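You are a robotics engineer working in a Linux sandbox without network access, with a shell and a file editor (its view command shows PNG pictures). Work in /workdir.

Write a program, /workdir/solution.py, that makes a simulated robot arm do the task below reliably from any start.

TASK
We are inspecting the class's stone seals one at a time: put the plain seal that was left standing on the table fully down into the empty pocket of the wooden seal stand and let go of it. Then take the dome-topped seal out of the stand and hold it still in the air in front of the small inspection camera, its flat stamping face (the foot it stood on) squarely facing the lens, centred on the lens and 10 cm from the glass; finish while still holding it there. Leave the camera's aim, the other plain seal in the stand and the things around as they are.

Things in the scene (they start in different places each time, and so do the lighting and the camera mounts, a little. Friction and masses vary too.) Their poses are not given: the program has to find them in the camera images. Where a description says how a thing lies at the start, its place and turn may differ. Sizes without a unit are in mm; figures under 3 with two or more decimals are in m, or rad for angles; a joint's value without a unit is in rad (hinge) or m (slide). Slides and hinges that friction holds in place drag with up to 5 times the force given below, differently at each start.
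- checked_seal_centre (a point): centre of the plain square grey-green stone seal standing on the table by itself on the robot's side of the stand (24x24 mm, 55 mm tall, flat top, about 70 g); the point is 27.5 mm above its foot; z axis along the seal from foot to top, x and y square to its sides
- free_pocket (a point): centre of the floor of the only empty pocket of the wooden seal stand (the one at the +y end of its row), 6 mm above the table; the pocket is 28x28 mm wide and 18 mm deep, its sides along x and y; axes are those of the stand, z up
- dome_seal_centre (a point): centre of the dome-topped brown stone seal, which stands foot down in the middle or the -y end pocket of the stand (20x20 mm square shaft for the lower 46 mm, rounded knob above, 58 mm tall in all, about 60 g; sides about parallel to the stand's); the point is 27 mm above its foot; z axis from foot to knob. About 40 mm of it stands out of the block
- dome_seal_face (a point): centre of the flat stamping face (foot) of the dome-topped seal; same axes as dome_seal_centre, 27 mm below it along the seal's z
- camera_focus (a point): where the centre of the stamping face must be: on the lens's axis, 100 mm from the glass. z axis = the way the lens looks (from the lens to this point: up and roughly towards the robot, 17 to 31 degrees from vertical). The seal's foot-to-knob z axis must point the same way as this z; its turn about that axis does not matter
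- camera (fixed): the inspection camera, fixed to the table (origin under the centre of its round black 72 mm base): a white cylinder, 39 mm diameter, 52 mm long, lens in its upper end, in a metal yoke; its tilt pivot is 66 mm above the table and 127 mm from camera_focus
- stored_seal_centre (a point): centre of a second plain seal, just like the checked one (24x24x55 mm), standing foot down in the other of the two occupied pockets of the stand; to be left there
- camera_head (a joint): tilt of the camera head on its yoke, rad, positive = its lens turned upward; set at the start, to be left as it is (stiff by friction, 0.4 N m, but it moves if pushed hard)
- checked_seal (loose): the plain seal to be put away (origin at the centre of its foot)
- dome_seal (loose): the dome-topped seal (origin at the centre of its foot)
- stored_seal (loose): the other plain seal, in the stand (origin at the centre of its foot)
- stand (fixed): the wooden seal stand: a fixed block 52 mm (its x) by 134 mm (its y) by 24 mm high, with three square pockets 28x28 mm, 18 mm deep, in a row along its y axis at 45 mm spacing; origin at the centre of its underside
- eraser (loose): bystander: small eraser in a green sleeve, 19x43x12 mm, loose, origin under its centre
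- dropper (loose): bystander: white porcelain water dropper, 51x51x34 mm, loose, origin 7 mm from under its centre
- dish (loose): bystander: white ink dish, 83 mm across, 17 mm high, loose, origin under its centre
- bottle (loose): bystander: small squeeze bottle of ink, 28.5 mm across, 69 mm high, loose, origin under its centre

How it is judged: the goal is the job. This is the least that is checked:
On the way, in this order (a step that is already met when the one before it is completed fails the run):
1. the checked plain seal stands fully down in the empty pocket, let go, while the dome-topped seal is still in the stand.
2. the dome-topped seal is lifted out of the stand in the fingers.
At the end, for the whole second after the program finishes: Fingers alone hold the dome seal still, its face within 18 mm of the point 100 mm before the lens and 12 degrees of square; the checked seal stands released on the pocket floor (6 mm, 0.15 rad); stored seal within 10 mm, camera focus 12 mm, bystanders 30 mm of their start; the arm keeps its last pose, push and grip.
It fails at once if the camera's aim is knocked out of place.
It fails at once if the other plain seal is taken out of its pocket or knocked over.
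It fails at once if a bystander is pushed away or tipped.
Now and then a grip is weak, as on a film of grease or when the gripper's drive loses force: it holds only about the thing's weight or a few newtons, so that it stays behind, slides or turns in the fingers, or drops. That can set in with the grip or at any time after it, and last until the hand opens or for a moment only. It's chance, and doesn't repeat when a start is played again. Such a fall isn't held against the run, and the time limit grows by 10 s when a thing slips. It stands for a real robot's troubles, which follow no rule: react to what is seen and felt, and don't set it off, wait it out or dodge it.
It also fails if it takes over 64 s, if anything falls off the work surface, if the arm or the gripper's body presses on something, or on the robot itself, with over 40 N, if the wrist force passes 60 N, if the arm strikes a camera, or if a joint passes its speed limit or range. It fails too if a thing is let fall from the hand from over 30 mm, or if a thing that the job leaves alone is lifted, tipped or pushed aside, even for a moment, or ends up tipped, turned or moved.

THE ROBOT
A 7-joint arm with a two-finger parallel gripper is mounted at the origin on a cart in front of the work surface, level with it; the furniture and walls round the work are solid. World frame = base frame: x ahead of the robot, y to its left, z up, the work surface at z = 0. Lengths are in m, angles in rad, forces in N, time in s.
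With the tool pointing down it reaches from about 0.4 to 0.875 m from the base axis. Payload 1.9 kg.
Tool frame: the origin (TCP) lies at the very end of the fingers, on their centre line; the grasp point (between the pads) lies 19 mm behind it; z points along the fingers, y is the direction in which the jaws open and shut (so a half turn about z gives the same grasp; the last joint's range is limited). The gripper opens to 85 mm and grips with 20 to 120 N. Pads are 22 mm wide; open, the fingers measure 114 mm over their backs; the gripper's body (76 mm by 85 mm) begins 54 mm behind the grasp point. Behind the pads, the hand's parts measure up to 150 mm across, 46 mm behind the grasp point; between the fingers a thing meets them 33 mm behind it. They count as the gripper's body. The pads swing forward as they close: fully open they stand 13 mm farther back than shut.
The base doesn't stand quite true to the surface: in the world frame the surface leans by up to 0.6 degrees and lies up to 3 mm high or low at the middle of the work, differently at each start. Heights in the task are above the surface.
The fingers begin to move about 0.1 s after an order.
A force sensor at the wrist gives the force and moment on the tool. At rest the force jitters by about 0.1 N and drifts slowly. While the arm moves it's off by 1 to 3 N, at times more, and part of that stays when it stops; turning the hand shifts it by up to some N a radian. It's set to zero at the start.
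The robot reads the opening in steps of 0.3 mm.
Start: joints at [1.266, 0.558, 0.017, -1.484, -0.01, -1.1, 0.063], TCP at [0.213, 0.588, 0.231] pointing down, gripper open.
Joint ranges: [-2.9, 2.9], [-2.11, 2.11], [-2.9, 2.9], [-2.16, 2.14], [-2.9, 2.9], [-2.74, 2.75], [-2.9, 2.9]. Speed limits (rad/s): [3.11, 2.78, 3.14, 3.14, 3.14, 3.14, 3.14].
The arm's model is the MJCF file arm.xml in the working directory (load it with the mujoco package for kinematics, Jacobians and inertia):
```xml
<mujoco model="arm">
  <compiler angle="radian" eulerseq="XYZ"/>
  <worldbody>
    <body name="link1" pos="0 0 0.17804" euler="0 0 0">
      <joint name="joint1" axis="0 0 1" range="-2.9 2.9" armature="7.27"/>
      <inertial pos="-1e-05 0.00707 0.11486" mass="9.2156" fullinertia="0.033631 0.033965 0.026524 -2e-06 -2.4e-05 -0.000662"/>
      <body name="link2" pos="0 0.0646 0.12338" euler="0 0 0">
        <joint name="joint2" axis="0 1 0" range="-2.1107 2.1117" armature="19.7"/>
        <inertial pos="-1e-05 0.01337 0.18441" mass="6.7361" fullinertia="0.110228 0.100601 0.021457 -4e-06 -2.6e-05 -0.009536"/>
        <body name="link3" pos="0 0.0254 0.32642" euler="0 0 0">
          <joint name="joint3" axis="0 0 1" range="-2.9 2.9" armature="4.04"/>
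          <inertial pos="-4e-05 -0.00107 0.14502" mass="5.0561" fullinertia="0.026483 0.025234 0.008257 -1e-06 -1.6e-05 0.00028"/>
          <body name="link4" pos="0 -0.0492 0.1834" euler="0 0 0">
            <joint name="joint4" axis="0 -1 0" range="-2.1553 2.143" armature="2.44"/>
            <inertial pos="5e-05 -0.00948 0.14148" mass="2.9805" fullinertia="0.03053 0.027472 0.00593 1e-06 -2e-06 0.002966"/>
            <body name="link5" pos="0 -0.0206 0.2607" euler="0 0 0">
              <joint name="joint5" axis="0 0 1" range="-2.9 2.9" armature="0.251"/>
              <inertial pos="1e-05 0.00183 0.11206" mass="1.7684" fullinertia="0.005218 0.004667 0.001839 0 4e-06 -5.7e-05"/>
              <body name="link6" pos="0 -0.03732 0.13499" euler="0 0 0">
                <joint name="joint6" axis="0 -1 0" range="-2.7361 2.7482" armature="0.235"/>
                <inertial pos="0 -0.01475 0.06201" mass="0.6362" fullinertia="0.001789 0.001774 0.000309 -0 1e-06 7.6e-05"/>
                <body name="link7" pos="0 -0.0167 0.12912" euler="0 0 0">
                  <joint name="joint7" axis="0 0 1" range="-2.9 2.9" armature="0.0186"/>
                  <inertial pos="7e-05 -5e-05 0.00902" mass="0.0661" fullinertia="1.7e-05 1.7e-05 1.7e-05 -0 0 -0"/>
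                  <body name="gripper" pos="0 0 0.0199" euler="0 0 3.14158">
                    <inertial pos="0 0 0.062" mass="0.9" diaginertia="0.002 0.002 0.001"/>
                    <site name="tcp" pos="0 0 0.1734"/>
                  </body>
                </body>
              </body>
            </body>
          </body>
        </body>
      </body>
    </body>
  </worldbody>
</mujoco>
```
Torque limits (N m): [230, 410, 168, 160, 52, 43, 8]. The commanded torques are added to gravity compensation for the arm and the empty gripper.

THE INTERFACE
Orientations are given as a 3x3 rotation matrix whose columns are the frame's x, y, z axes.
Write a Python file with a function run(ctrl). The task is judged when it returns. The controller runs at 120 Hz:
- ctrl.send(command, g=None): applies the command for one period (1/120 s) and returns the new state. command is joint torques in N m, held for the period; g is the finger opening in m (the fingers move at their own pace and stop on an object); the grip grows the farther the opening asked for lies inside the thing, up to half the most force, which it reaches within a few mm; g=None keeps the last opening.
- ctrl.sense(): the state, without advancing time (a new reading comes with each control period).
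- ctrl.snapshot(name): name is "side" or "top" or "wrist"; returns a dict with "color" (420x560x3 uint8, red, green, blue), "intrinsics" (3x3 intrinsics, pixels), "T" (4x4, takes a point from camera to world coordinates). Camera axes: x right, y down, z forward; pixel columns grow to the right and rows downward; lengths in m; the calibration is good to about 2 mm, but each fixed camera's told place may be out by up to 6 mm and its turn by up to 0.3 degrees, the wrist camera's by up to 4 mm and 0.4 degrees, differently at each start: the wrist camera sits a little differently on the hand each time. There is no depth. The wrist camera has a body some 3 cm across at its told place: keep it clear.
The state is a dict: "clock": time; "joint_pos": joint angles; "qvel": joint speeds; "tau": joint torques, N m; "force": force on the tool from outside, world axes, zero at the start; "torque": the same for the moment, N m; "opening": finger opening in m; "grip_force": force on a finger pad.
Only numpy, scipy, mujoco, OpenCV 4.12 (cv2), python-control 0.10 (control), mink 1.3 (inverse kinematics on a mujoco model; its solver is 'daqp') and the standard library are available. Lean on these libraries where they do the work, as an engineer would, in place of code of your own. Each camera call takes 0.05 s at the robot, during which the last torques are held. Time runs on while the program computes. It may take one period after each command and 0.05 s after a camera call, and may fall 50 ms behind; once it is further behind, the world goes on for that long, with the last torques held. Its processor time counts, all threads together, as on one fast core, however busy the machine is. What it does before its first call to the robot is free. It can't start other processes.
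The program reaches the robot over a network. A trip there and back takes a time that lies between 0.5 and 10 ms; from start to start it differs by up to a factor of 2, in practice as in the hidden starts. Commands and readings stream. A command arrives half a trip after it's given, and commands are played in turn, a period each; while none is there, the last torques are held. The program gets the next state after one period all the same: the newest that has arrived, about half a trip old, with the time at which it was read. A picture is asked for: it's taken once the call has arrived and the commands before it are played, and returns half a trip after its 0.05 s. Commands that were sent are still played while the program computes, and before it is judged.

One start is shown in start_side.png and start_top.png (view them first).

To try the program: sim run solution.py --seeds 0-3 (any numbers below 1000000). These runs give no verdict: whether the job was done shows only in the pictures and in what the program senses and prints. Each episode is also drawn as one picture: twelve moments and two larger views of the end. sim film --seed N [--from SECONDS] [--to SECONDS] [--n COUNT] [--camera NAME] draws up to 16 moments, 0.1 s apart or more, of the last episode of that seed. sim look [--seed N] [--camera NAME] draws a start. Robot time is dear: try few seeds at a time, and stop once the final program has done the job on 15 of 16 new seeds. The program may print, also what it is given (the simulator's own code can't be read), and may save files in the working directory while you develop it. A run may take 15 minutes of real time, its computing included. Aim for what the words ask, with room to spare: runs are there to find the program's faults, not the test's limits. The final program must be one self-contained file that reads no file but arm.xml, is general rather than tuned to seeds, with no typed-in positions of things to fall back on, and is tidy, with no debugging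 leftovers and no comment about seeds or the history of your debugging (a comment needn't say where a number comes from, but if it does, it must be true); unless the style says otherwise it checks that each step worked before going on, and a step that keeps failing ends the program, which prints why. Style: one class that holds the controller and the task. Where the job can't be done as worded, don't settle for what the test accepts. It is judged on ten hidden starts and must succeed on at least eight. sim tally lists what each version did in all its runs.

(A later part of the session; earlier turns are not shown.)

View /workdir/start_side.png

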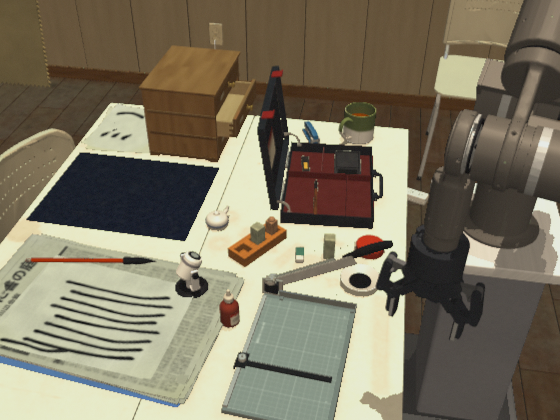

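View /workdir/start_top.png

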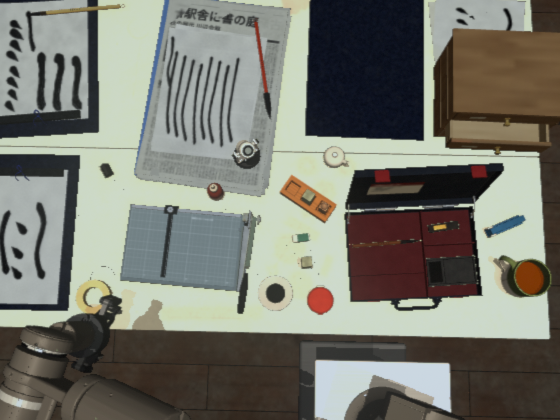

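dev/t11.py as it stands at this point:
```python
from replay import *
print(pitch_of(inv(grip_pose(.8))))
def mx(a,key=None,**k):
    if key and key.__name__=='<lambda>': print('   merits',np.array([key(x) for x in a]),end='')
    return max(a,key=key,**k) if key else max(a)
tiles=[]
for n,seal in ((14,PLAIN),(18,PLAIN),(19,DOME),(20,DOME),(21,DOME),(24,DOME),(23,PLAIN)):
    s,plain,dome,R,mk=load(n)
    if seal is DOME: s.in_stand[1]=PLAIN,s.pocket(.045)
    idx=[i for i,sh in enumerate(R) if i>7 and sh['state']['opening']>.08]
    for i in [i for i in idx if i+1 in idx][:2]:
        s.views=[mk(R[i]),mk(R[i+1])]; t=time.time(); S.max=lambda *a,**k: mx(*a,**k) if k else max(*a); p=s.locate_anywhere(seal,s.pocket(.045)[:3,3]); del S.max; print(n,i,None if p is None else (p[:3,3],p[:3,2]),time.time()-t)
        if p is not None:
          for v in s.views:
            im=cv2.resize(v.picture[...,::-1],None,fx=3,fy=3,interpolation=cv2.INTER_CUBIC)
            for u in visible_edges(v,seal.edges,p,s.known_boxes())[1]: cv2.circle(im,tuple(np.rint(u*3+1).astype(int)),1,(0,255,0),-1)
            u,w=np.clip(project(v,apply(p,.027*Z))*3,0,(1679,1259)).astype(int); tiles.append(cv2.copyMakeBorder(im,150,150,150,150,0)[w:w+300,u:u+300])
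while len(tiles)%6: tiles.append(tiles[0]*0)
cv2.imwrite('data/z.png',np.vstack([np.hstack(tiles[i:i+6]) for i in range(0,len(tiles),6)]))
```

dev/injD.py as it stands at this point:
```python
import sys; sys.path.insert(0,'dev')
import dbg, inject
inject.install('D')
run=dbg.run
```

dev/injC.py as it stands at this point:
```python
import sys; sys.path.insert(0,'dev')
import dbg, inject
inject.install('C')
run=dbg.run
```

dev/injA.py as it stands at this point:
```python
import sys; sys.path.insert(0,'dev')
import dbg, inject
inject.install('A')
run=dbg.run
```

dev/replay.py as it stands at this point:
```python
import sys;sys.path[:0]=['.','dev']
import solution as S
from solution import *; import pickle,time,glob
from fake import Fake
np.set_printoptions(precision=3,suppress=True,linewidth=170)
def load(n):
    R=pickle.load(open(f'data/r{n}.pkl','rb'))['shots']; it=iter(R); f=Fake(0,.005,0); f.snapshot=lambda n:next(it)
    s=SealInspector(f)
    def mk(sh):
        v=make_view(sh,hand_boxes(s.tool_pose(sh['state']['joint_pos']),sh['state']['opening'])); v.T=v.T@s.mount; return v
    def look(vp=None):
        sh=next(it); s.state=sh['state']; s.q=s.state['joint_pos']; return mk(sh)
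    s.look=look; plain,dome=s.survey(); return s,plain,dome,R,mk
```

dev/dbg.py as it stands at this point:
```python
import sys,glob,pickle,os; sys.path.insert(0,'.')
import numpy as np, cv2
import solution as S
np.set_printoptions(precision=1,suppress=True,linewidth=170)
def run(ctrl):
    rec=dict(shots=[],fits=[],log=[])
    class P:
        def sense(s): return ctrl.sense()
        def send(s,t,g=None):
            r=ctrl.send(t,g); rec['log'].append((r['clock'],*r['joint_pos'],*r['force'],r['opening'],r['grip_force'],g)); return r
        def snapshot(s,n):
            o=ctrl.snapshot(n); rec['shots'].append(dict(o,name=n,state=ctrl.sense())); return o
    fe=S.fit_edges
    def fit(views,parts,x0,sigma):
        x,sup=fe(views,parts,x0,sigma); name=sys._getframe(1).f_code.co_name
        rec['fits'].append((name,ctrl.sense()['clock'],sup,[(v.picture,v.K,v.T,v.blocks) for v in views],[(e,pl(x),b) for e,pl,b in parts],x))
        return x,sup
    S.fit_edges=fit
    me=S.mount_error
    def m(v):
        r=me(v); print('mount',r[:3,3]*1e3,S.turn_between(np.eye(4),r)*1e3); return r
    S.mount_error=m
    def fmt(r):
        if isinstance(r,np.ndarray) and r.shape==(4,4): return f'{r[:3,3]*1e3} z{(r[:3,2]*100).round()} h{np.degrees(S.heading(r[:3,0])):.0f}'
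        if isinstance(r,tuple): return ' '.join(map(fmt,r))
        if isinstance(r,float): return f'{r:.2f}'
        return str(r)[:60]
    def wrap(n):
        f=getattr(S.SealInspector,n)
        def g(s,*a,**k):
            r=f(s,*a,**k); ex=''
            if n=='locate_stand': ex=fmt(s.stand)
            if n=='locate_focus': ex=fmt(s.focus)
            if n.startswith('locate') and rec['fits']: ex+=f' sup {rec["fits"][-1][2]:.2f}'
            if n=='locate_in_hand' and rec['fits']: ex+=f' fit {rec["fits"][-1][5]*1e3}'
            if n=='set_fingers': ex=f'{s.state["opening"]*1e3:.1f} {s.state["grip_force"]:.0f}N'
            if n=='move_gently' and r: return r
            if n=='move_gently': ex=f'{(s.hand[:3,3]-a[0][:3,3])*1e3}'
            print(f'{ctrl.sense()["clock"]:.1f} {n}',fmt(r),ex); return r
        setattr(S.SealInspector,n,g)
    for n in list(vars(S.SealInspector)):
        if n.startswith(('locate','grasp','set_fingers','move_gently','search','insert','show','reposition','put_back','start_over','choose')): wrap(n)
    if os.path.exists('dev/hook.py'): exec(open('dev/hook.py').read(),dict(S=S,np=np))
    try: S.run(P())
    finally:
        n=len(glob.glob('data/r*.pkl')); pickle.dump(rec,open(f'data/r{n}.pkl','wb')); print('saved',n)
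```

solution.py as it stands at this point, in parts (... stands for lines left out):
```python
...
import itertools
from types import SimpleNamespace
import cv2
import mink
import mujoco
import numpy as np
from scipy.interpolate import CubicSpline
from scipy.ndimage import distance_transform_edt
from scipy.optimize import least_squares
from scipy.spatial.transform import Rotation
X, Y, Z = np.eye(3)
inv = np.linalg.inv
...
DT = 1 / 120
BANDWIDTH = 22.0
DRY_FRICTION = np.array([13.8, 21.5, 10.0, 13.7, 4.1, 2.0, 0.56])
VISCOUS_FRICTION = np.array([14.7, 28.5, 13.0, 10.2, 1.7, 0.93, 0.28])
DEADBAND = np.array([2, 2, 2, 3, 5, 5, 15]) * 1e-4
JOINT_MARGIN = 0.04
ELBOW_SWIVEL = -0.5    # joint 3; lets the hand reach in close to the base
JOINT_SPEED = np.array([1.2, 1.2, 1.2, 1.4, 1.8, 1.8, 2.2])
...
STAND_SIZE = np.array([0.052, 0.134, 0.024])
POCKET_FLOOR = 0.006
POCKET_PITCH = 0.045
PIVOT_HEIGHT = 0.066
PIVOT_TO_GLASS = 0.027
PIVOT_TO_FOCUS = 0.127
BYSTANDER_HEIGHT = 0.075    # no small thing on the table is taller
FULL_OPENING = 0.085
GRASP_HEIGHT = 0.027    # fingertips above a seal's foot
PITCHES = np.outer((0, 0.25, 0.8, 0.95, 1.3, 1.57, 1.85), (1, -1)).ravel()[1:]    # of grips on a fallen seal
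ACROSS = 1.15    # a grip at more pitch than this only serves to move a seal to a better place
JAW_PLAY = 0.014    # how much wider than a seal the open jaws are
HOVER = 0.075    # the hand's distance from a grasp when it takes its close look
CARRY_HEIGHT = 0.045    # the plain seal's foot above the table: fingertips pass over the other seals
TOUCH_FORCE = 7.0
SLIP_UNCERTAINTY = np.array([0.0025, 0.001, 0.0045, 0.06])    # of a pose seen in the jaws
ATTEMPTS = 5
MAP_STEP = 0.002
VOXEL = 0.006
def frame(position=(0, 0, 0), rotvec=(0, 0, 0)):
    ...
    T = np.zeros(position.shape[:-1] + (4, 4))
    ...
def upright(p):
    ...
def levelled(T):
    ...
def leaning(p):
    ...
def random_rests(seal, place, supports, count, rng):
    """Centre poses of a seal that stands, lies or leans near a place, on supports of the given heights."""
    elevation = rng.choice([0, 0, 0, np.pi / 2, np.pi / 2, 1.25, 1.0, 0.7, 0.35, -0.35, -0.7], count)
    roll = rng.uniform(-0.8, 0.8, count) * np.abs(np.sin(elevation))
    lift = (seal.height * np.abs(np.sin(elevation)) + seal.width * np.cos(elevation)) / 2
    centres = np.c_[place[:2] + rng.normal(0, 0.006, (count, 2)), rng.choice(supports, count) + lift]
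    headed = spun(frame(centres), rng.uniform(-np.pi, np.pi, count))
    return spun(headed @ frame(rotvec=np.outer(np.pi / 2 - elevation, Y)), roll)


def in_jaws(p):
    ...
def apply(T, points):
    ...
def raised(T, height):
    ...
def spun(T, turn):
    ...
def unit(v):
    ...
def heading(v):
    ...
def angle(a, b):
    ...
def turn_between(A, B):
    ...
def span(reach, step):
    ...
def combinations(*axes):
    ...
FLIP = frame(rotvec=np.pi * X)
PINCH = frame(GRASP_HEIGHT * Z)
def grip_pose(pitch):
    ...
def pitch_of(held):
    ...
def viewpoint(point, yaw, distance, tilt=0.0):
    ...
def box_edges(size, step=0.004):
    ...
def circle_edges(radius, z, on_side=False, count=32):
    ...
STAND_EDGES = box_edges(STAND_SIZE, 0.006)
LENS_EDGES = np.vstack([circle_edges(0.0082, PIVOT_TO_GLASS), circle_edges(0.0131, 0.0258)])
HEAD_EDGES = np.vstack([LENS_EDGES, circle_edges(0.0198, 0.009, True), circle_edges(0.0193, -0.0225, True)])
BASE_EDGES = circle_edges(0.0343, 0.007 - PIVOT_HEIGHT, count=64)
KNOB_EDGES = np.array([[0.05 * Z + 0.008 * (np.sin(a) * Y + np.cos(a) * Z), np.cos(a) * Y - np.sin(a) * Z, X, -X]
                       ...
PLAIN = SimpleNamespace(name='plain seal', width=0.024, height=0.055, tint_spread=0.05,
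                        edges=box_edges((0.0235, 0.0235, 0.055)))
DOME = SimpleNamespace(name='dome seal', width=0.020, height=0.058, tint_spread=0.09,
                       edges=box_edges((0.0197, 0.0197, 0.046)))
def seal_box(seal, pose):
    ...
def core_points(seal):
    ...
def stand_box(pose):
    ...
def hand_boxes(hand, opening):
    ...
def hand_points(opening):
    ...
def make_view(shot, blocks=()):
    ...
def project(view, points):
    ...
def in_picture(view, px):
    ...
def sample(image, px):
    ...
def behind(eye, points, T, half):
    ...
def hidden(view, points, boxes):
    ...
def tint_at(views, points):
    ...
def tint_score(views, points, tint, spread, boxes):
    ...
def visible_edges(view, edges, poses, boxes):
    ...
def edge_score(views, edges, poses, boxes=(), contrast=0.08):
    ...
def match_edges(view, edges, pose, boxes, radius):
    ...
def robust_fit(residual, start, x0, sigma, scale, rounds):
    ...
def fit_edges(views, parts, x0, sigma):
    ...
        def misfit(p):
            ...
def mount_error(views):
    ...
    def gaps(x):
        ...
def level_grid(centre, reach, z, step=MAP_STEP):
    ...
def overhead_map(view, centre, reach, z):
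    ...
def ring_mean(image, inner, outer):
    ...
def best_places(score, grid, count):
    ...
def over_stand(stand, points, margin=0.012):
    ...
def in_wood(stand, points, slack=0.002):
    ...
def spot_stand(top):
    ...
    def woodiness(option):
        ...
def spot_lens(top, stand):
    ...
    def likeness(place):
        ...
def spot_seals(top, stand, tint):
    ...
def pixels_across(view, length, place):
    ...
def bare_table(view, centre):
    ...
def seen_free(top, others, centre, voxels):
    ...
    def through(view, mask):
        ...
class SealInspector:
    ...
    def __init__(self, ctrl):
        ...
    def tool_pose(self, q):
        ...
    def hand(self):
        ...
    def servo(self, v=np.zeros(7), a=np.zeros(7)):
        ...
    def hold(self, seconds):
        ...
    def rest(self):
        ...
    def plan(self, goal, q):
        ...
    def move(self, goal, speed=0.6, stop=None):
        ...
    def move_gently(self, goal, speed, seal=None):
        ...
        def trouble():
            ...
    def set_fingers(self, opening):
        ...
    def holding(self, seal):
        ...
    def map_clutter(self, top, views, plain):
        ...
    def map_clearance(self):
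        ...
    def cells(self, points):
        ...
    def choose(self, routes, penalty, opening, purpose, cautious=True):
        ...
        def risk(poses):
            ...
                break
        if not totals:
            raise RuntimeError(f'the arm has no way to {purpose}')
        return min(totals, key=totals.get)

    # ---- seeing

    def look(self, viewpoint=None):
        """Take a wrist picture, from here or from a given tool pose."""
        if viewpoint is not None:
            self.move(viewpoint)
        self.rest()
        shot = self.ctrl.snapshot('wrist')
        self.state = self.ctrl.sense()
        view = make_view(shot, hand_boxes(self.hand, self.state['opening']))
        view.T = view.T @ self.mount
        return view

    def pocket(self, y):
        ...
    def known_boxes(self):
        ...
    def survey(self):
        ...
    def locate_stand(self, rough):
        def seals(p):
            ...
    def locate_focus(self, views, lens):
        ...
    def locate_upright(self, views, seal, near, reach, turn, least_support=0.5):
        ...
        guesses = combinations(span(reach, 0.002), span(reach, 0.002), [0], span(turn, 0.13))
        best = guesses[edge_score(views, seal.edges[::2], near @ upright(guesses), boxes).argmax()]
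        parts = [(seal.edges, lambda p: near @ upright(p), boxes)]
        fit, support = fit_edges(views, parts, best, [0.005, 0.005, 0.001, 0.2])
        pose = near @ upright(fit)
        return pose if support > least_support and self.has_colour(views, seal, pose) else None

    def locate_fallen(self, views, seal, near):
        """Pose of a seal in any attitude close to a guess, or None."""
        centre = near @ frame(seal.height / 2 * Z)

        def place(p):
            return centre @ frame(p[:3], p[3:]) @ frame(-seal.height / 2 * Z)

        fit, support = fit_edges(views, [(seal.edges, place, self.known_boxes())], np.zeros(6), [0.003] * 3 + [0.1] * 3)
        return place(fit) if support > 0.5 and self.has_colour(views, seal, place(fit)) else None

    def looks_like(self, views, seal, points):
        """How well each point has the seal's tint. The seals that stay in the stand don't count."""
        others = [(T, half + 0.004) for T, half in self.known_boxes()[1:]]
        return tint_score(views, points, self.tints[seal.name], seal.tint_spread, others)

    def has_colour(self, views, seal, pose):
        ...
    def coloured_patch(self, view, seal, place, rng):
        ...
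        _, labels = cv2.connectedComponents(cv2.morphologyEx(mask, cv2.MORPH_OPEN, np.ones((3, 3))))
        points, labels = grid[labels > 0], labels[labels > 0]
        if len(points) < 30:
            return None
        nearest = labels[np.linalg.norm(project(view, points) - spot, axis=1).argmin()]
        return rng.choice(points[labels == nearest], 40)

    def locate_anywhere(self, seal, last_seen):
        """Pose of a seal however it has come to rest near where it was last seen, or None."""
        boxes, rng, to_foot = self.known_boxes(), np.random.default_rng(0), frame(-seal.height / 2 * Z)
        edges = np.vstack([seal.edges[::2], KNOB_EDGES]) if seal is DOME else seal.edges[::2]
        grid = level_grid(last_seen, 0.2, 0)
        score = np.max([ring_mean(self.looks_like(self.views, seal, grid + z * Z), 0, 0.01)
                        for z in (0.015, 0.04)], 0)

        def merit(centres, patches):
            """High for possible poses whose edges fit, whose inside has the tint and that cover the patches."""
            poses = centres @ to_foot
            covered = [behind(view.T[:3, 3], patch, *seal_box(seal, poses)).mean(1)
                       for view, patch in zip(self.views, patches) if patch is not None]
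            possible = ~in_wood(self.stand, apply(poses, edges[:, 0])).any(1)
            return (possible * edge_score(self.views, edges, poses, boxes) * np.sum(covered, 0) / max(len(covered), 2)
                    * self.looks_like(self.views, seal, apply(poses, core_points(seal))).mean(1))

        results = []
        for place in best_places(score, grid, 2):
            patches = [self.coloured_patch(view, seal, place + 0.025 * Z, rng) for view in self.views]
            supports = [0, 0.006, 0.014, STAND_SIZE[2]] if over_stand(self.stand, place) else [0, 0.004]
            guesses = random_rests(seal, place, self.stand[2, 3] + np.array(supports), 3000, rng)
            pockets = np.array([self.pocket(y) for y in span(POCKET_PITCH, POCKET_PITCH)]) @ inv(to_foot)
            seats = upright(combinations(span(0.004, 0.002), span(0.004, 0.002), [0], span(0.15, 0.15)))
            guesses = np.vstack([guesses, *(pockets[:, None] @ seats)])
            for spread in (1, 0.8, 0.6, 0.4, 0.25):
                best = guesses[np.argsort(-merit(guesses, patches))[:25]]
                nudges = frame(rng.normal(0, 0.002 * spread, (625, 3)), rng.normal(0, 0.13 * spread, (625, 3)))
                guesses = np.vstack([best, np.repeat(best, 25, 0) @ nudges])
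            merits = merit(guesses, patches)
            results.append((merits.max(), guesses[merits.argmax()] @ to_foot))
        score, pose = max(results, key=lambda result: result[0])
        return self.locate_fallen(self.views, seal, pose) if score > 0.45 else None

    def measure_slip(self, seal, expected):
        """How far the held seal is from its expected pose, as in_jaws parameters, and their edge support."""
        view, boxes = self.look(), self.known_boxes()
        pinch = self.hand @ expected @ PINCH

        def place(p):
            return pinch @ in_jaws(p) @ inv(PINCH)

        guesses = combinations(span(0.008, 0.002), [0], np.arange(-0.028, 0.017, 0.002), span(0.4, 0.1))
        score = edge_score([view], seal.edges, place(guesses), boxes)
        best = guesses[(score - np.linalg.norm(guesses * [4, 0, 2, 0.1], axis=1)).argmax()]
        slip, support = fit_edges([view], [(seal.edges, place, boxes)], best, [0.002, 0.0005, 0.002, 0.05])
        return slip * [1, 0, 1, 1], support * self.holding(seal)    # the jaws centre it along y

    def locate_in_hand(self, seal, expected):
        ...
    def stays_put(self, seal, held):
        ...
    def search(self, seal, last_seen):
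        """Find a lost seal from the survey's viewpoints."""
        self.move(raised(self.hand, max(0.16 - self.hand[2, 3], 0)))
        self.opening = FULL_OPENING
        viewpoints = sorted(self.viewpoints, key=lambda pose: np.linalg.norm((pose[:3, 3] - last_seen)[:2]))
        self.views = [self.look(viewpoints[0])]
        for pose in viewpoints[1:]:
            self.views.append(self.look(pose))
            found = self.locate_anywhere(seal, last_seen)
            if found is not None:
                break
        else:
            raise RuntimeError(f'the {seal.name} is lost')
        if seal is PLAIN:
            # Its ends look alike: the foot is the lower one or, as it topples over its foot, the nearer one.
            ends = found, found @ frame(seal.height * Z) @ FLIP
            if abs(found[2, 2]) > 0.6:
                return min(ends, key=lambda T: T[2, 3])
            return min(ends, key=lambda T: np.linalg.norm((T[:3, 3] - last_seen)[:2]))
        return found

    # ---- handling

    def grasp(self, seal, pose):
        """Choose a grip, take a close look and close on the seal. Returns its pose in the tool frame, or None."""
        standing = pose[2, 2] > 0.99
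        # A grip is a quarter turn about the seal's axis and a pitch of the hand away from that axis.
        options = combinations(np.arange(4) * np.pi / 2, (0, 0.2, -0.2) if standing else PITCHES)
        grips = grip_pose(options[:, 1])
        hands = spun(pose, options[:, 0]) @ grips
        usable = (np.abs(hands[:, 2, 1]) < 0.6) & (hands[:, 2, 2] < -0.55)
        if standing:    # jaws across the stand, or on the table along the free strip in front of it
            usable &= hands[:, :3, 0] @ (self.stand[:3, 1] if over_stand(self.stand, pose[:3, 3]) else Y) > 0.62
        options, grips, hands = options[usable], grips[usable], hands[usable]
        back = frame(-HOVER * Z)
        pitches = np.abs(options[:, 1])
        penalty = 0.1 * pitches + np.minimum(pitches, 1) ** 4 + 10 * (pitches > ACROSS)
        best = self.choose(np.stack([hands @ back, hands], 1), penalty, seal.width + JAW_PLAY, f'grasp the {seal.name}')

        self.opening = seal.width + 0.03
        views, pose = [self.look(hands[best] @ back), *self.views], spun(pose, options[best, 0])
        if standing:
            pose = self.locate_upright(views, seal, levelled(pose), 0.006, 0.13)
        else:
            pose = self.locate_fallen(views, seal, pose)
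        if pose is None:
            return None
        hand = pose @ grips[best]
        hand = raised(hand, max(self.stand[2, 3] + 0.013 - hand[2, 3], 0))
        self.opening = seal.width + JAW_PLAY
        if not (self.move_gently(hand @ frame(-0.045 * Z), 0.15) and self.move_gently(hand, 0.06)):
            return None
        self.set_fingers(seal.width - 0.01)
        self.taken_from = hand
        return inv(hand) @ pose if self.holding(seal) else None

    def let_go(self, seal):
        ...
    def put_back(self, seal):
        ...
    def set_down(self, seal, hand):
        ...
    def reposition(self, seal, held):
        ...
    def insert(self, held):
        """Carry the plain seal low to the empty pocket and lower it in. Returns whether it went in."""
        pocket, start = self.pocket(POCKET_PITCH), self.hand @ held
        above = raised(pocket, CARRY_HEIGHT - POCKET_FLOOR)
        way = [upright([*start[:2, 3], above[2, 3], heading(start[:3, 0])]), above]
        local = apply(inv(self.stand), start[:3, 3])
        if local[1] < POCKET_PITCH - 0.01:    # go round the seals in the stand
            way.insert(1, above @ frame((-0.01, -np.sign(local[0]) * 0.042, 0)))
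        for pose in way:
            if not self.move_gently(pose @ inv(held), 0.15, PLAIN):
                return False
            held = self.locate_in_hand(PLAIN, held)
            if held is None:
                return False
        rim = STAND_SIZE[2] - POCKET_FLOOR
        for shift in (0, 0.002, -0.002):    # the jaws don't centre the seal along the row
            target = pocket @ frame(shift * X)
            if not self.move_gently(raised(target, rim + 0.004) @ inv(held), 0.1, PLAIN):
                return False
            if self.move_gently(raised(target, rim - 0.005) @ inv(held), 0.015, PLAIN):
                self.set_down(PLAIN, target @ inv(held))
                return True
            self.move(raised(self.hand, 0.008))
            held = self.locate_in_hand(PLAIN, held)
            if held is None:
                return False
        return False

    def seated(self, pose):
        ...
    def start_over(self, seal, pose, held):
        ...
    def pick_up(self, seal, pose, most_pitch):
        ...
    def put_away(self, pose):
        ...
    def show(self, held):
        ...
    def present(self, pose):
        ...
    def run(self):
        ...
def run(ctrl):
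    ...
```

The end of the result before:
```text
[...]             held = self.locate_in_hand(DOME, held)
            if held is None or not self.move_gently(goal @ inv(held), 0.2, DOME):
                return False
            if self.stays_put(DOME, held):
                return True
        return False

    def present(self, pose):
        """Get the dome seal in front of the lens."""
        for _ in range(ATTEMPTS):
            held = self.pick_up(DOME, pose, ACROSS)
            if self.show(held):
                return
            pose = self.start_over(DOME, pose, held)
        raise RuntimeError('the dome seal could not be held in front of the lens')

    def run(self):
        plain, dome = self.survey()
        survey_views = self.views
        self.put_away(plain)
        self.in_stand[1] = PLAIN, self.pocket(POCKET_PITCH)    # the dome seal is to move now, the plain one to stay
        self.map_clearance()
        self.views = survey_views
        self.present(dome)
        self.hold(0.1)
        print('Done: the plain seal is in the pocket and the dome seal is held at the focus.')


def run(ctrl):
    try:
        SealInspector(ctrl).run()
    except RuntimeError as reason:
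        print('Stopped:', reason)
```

```bash
cd /workdir; python - <<'E'
s=open('solution.py').read()
def rep(a,b):
    global s
    assert a in s,a
    s=s.replace(a,b)
def cut(a,b,new):
    global s
    i=s.index(a); j=s.index(b,i); s=s[:i]+new+s[j:]
cut("    def locate_fallen","    def looks_like",'''    def fit_fallen(self, views, seal, near):
        """Pose of a seal in any attitude close to a guess, and its edge support."""
        centre = near @ frame(seal.height / 2 * Z)

        def place(p):
            return centre @ frame(p[:3], p[3:]) @ frame(-seal.height / 2 * Z)

        parts = [(seal.edges, place, self.known_boxes())]
        fit, support = fit_edges(views, parts, np.zeros(6), [0.003] * 3 + [0.1] * 3)
        return place(fit), support

''')
rep("""            pose = self.locate_fallen(views, seal, pose)
""","""            pose, support = self.fit_fallen(views, seal, pose)
            pose = pose if support > 0.5 else None
""")
cut("    def locate_anywhere","    def measure_slip",'''    def plausibility(self, seal, poses, patches):
        """High for poses whose edges fit, that have the tint, cover the patches and keep out of the wood."""
        edges = np.vstack([seal.edges[::2], KNOB_EDGES]) if seal is DOME else seal.edges[::2]
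        covered = [behind(view.T[:3, 3], patch, *seal_box(seal, poses)).mean(1)
                   for view, patch in zip(self.views, patches) if patch is not None]
        return (edge_score(self.views, edges, poses, self.known_boxes())
                * self.looks_like(self.views, seal, apply(poses, core_points(seal))).mean(1)
                * np.sum(covered, 0) / max(len(covered), 2)
                * (1 - in_wood(self.stand, apply(poses, edges[:, 0])).mean(1)) ** 3)

    def locate_anywhere(self, seal, last_seen):
        """Pose of a seal however it has come to rest near where it was last seen, or None."""
        rng, middle = np.random.default_rng(0), frame(seal.height / 2 * Z)
        grid = level_grid(last_seen, 0.2, 0)
        tinted = np.max([ring_mean(self.looks_like(self.views, seal, grid + z * Z), 0, 0.01)
                         for z in (0.015, 0.04)], 0)
        found, best_score = None, 0.3
        for place in best_places(tinted, grid, 2):
            patches = [self.coloured_patch(view, seal, place + 0.025 * Z, rng) for view in self.views]
            supports = [0, 0.006, 0.014, STAND_SIZE[2]] if over_stand(self.stand, place) else [0, 0.004]
            groups = [random_rests(seal, place, self.stand[2, 3] + np.array(supports), 900, rng) for _ in range(4)]
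            if over_stand(self.stand, place):
                pocket = min(map(self.pocket, span(POCKET_PITCH, POCKET_PITCH)),
                             key=lambda T: np.linalg.norm(T[:3, 3] - place))
                seats = combinations(span(0.004, 0.002), span(0.004, 0.002), [0], span(0.15, 0.15))
                groups.append(pocket @ upright(seats))
            for poses in groups:    # each group evolves by itself, so that rival poses reach the edge fit
                for spread in (1, 0.8, 0.6, 0.4, 0.25):
                    best = poses[np.argsort(-self.plausibility(seal, poses, patches))[:6]]
                    nudges = frame(rng.normal(0, 0.002 * spread, (150, 3)), rng.normal(0, 0.13 * spread, (150, 3)))
                    poses = np.vstack([best, np.repeat(best, 25, 0) @ middle @ nudges @ inv(middle)])
                pose, support = self.fit_fallen(self.views, seal, poses[self.plausibility(seal, poses, patches).argmax()])
                score = support * self.plausibility(seal, pose[None], patches)[0]
                if score > best_score:
                    found, best_score = pose, score
            if best_score > 0.55:
                break
        return found

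''')
rep("pose, support = self.fit_fallen(self.views, seal, poses[self.plausibility(seal, poses, patches).argmax()])","winner = poses[self.plausibility(seal, poses, patches).argmax()]\n                pose, support = self.fit_fallen(self.views, seal, winner)")
rep('"""Centre poses of a seal that stands','"""Poses of a seal that stands')
rep("np.outer(np.pi / 2 - elevation, Y)), roll)","np.outer(np.pi / 2 - elevation, Y)), roll) @ frame(-seal.height / 2 * Z)")
rep("        local = apply(inv(self.stand), start[:3, 3])\n        if local[1] < POCKET_PITCH - 0.01:    # go round the seals in the stand\n            way.insert(1, above @ frame((-0.01, -np.sign(local[0]) * 0.042, 0)))\n",
"""        local = apply(inv(self.stand), start[:3, 3])
        if local[1] < POCKET_PITCH - 0.01:    # go round the seals in the stand
            way.insert(1, above @ frame((-0.01, -np.sign(local[0]) * 0.042, 0)))
        if start[2, 2] < 0.99:    # free a leaning seal before righting it
            way.insert(0, raised(start, 0.025))
""")
rep("def look(self, viewpoint=None):","def look(self, pose=None):"); rep("        if viewpoint is not None:\n            self.move(viewpoint)","        if pose is not None:\n            self.move(pose)")
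rep("        self.move(raised(self.hand, 0.008))" ,"        self.move(raised(self.hand, 0.008))")
open('solution.py','w').write(s)
E
sed -i 's/; S.max=lambda.*p=s.locate/; p=s.locate/; s/ del S.max;//' dev/t11.py; python dev/t11.py; grep -o "^ *def [a-z_]*" solution.py | sort | uniq -d; awk 'length>120{print FNR}' solution.py; python -m pyflakes solution.py 2>&1 | head; wc solution.py
```

```text
0.8
14 8 (array([ 0.354,  0.25 , -0.001]), array([0.021, 0.005, 1.   ])) 0.8004827499389648
18 12 (array([0.558, 0.212, 0.049]), array([-0.197,  0.885, -0.422])) 0.9788622856140137
19 14 (array([0.652, 0.256, 0.012]), array([ 0.909, -0.412, -0.058])) 0.8641867637634277
20 15 (array([0.595, 0.298, 0.012]), array([-0.245, -0.963, -0.114])) 0.8409304618835449
21 12 (array([0.507, 0.151, 0.012]), array([-0.473, -0.335,  0.815])) 1.0136795043945312
21 15 (array([0.507, 0.15 , 0.013]), array([-0.468, -0.329,  0.82 ])) 1.051692008972168
24 19 (array([0.494, 0.229, 0.002]), array([-0.021,  0.014,  1.   ])) 0.9792232513427734
24 23 (array([0.494, 0.228, 0.017]), array([0.054, 0.009, 0.998])) 1.8715713024139404
23 9 (array([ 0.36 ,  0.256, -0.001]), array([0.027, 0.007, 1.   ])) 0.7612009048461914
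        def place
 1144  6780 56195 solution.py
```

```bash
cd /workdir; python - <<'E'
s=open('solution.py').read()
a="""        if seal is PLAIN:
            # Its ends look alike: the foot is the lower one or, as it topples over its foot, the nearer one.
            ends = found, found @ frame(seal.height * Z) @ FLIP
            if abs(found[2, 2]) > 0.6:
                return min(ends, key=lambda T: T[2, 3])
            return min(ends, key=lambda T: np.linalg.norm((T[:3, 3] - last_seen)[:2]))
        return found
"""
b="""        if seal is PLAIN:
            # Its ends look alike: the foot is the lower one or, as it topples over its foot, the nearer one.
            ends = found, found @ frame(seal.height * Z) @ FLIP
            if abs(found[2, 2]) > 0.6:
                found = min(ends, key=lambda T: T[2, 3])
            else:
                found = min(ends, key=lambda T: np.linalg.norm((T[:3, 3] - last_seen)[:2]))
        height = found[2, 3] - self.stand[2, 3]
        if found[2, 2] > 0.995 and over_stand(self.stand, found[:3, 3], 0) and height < STAND_SIZE[2] - 0.003:
            found = raised(found, POCKET_FLOOR - height)    # upright and below the rim, it rests on a pocket's floor
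        return found
"""
assert a in s
open('solution.py','w').write(s.replace(a,b))
E
sed -i "s/if n=='locate_in_hand' and rec/if n in('locate_in_hand','stays_put') and rec/; s/'insert','show'/'insert','show','stays_put'/" dev/dbg.py
F="grep -v -e drawn -e printed -e set_fingers -e mount -e locate_stand -e start_over -e locate_any -e locate_focus"
(sim run dev/injD.py --seeds 11; sim run dev/injC.py --seeds 13-14;  sim run dev/injA.py --seeds 15) | $F | awk '/^seed/{p=0;print} /peaks|Done|Stopped/{print;next} /INJECT/{p=1} p' | cut -c1-150
```

```text
seed 11: ran (31.8 s, 2.37 s of it while the program computed)
  peaks (forces smoothed over 0.04 s; joint_speed as a share of its limit): {'wrist_N': 23.54, 'joint_speed': 0.68}
    INJECT 24.5667 [595.1 308.9 196.1]
    25.3 stays_put False  fit [  2.1  -0.5  -1.9 290.7]
    25.5 locate_in_hand None  sup 0.59 fit [  0.1   0.4 -25.4 188.3]
    25.5 show False 
    25.5 put_back None 
    30.4 search [590.8 341.9  11.8] z[56. 83.  1.] h127 
    Stopped: the arm has no way to grasp the dome seal
    saved 26
1 run
seed 13: ran (30.02 s, 2.77 s of it while the program computed)
  peaks (forces smoothed over 0.04 s; joint_speed as a share of its limit): {'wrist_N': 24.84, 'joint_speed': 0.68}
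    INJECT 23.95 [553.8 282.7 184. ]
    24.6 move_gently False [ -5.8 -12.6  -5.8]
    24.6 show False 
    24.6 put_back None 
    28.7 search [559.8 356.4  15.9] z[39. 92.  0.] h156 
    Stopped: the arm has no way to grasp the dome seal
    saved 28
seed 14: ran (28.69 s, 2.51 s of it while the program computed)
  peaks (forces smoothed over 0.04 s; joint_speed as a share of its limit): {'wrist_N': 24.86, 'joint_speed': 0.68}
    INJECT 23.25 [529.9 261.5 173. ]
    23.9 move_gently False [-6.6 -6.7 -4.7]
    23.9 show False 
    23.9 put_back None 
    27.3 search [596.4 234.7  13.4] z[ 87. -49.  -8.] h170 
    Stopped: the arm has no way to grasp the dome seal
    saved 27
2 run
seed 15: ran (59.72 s, 3.04 s of it while the program computed)
  peaks (forces smoothed over 0.04 s; joint_speed as a share of its limit): {'wrist_N': 21.9, 'joint_speed': 0.68}
    INJECT 13.275 [537.8 211.3  67.6]
    13.9 move_gently False [-2.6 -0.6 -0.1]
    13.9 insert False 
    13.9 put_back None 
    17.6 search [567.6 252.6   9. ] z[-95. -32.  -0.] h84 
    17.6 choose 7 
    20.9 grasp [26.   0.   7.3] z[-96.   0. -27.] h0 
    21.5 choose 204 
    25.3 locate_in_hand [24.5  0.  12.5] z[-93.   0. -37.] h0  sup 0.91 fit [ -2.5  -0.3  -0.1 108.5]
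    28.1 move_gently False [-0.2  0.2  5.5]
    28.1 reposition [463.1 156.9   7.6] z[79. 61.  0.] h-143 
    29.0 choose 0 
    32.0 grasp [18.2 -0.  20.1] z[-72.  -0. -70.] h0 
    32.2 choose 14 
    35.6 locate_in_hand [20.6 -0.  15.4] z[-78.  -0. -63.] h0  sup 0.71 fit [  2.6  -0.    1.4 -92.3]
    39.1 reposition [420.4 193.1  -4.4] z[  0.   0. 100.] h15 
    39.9 choose 0 
    41.4 locate_upright [417.9 191.8  -5.1] z[  0.   0. 100.] h105  sup 1.00
    43.6 grasp [ 0.  0. 27.] z[   0.    0. -100.] h-0 
    44.4 locate_in_hand [ 0.  0. 27.] z[   0.    0. -100.] h-0  sup 0.95 fit [ 0.  -0.  -0.  14.3]
    46.5 locate_in_hand [ 0.  0. 27.] z[   0.    0. -100.] h-0  sup 0.95 fit [ 0.1 -0.   0.2 13.4]
    47.2 locate_in_hand [ 0.  0. 27.] z[   0.    0. -100.] h-0  sup 0.93 fit [ 0.   0.  -0.  13.6]
    50.8 insert True 
    51.7 locate_upright [606.9 220.6   2.7] z[  0.   0. 100.] h78  sup 0.98
    51.8 choose 1 
    52.4 locate_upright [596.2 175.2   1.4] z[  0.   0. 100.] h76  sup 0.90
    54.5 grasp [ 5.4  0.  26.5] z[-20.   0. -98.] h0 
    56.1 choose 5 
    56.2 locate_in_hand [ 5.4  0.  26.5] z[-20.   0. -98.] h0  sup 0.84 fit [-1.5 -0.2 -1.8  8.1]
    58.2 stays_put True  fit [-0.5  0.1 -0.5 23.4]
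    58.2 show True 
    Done: the plain seal is in the pocket and the dome seal is held at the focus.
    saved 29
1 run
```

```bash
cd /workdir; cat > dev/t13.py <<'E'
from replay import *
T=[]
for n in (26,28,27):
    s,plain,dome,R,mk=load(n); s.in_stand[1]=PLAIN,s.pocket(.045); s.map_clearance()
    rec=pickle.load(open(f'data/r{n}.pkl','rb')); s.views=[mk(R[-2]),mk(R[-1])]; p=s.locate_anywhere(DOME,s.focus[:3,3]); s.q=R[-1]['state']['joint_pos']; T.append(R[-1]['color'][...,::-1])
    def choose(routes,pen,op,purpose):
        pts=hand_points(op)
        for r,pe in zip(routes,pen):
            hit=s.solid[s.cells(apply(r[1],pts))]; k=s.plan(r[0],s.q); print(f'{pe:.1f}',r[1][:3,2],'boxes hit',np.unique(np.where(hit)[0]//64),hit.sum(),'plan',k is not None and s.plan(r[1],k[-1]) is not None)
        raise StopIteration
    s.choose=choose; print(n,p[:3,3],p[:3,2],apply(s.focus,-.127*Z))
    try: s.grasp(DOME,p)
    except StopIteration: pass
cv2.imwrite('data/z.png',np.hstack(T))
E
python dev/t13.py
```

View /workdir/data/z.png

```text
26 [0.591 0.342 0.012] [ 0.556  0.831 -0.009] [0.66  0.357 0.063]
0.5 [-0.403 -0.576 -0.711] boxes hit [0 3 4 6] 85 plan False
0.9 [-0.341 -0.48  -0.808] boxes hit [0 3 4 6] 89 plan False
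11.1 [-0.169 -0.219 -0.961] boxes hit [0 3 4 6] 79 plan True
11.2 [-0.022  0.003 -1.   ] boxes hit [0 3 4 6] 48 plan True
11.2 [ 0.133  0.233 -0.963] boxes hit [0 3 4 6] 15 plan True
0.5 [-0.403 -0.576 -0.711] boxes hit [0 1 2 6] 85 plan False
0.9 [-0.341 -0.48  -0.808] boxes hit [0 1 2 6] 89 plan False
11.1 [-0.169 -0.219 -0.961] boxes hit [0 1 2 6] 79 plan True
11.2 [-0.022  0.003 -1.   ] boxes hit [0 1 2 6] 48 plan True
11.2 [ 0.133  0.233 -0.963] boxes hit [0 1 2 6] 15 plan True
28 [0.56  0.359 0.004] [0.388 0.79  0.475] [0.628 0.36  0.065]
0.0 [-0.352 -0.647 -0.676] boxes hit [0 3 4 6] 43 plan False
0.5 [-0.202 -0.207 -0.957] boxes hit [0 3 4 6] 67 plan True
0.9 [-0.148 -0.071 -0.986] boxes hit [0 3 4 6] 58 plan True
11.1 [-0.012  0.249 -0.968] boxes hit [0 3 4 6] 37 plan True
11.2 [ 0.095  0.478 -0.873] boxes hit [0 3 4 6] 20 plan True
11.2 [ 0.198  0.677 -0.708] boxes hit [4 6] 7 plan True
0.0 [-0.352 -0.647 -0.676] boxes hit [0 1 2 6] 43 plan False
0.5 [-0.202 -0.207 -0.957] boxes hit [0 1 2 6] 67 plan True
0.9 [-0.148 -0.071 -0.986] boxes hit [0 1 2 6] 58 plan True
11.1 [-0.012  0.249 -0.968] boxes hit [0 1 2 6] 37 plan True
11.2 [ 0.095  0.478 -0.873] boxes hit [0 1 2 6] 20 plan True
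11.2 [ 0.198  0.677 -0.708] boxes hit [2 5 6] 15 plan True
27 [0.596 0.235 0.013] [ 0.87  -0.487 -0.077] [0.642 0.322 0.066]
0.5 [-0.663  0.351 -0.661] boxes hit [] 0 plan True
0.9 [-0.571  0.297 -0.766] boxes hit [] 0 plan True
11.1 [-0.309  0.146 -0.94 ] boxes hit [2] 1 plan True
11.2 [-0.08   0.017 -0.997] boxes hit [2] 4 plan True
11.2 [ 0.163 -0.119 -0.979] boxes hit [2] 7 plan True
0.5 [-0.663  0.351 -0.661] boxes hit [] 0 plan True
0.9 [-0.571  0.297 -0.766] boxes hit [] 0 plan True
11.1 [-0.309  0.146 -0.94 ] boxes hit [4] 1 plan True
11.2 [-0.08   0.017 -0.997] boxes hit [4] 4 plan True
11.2 [ 0.163 -0.119 -0.979] boxes hit [4] 7 plan True
```

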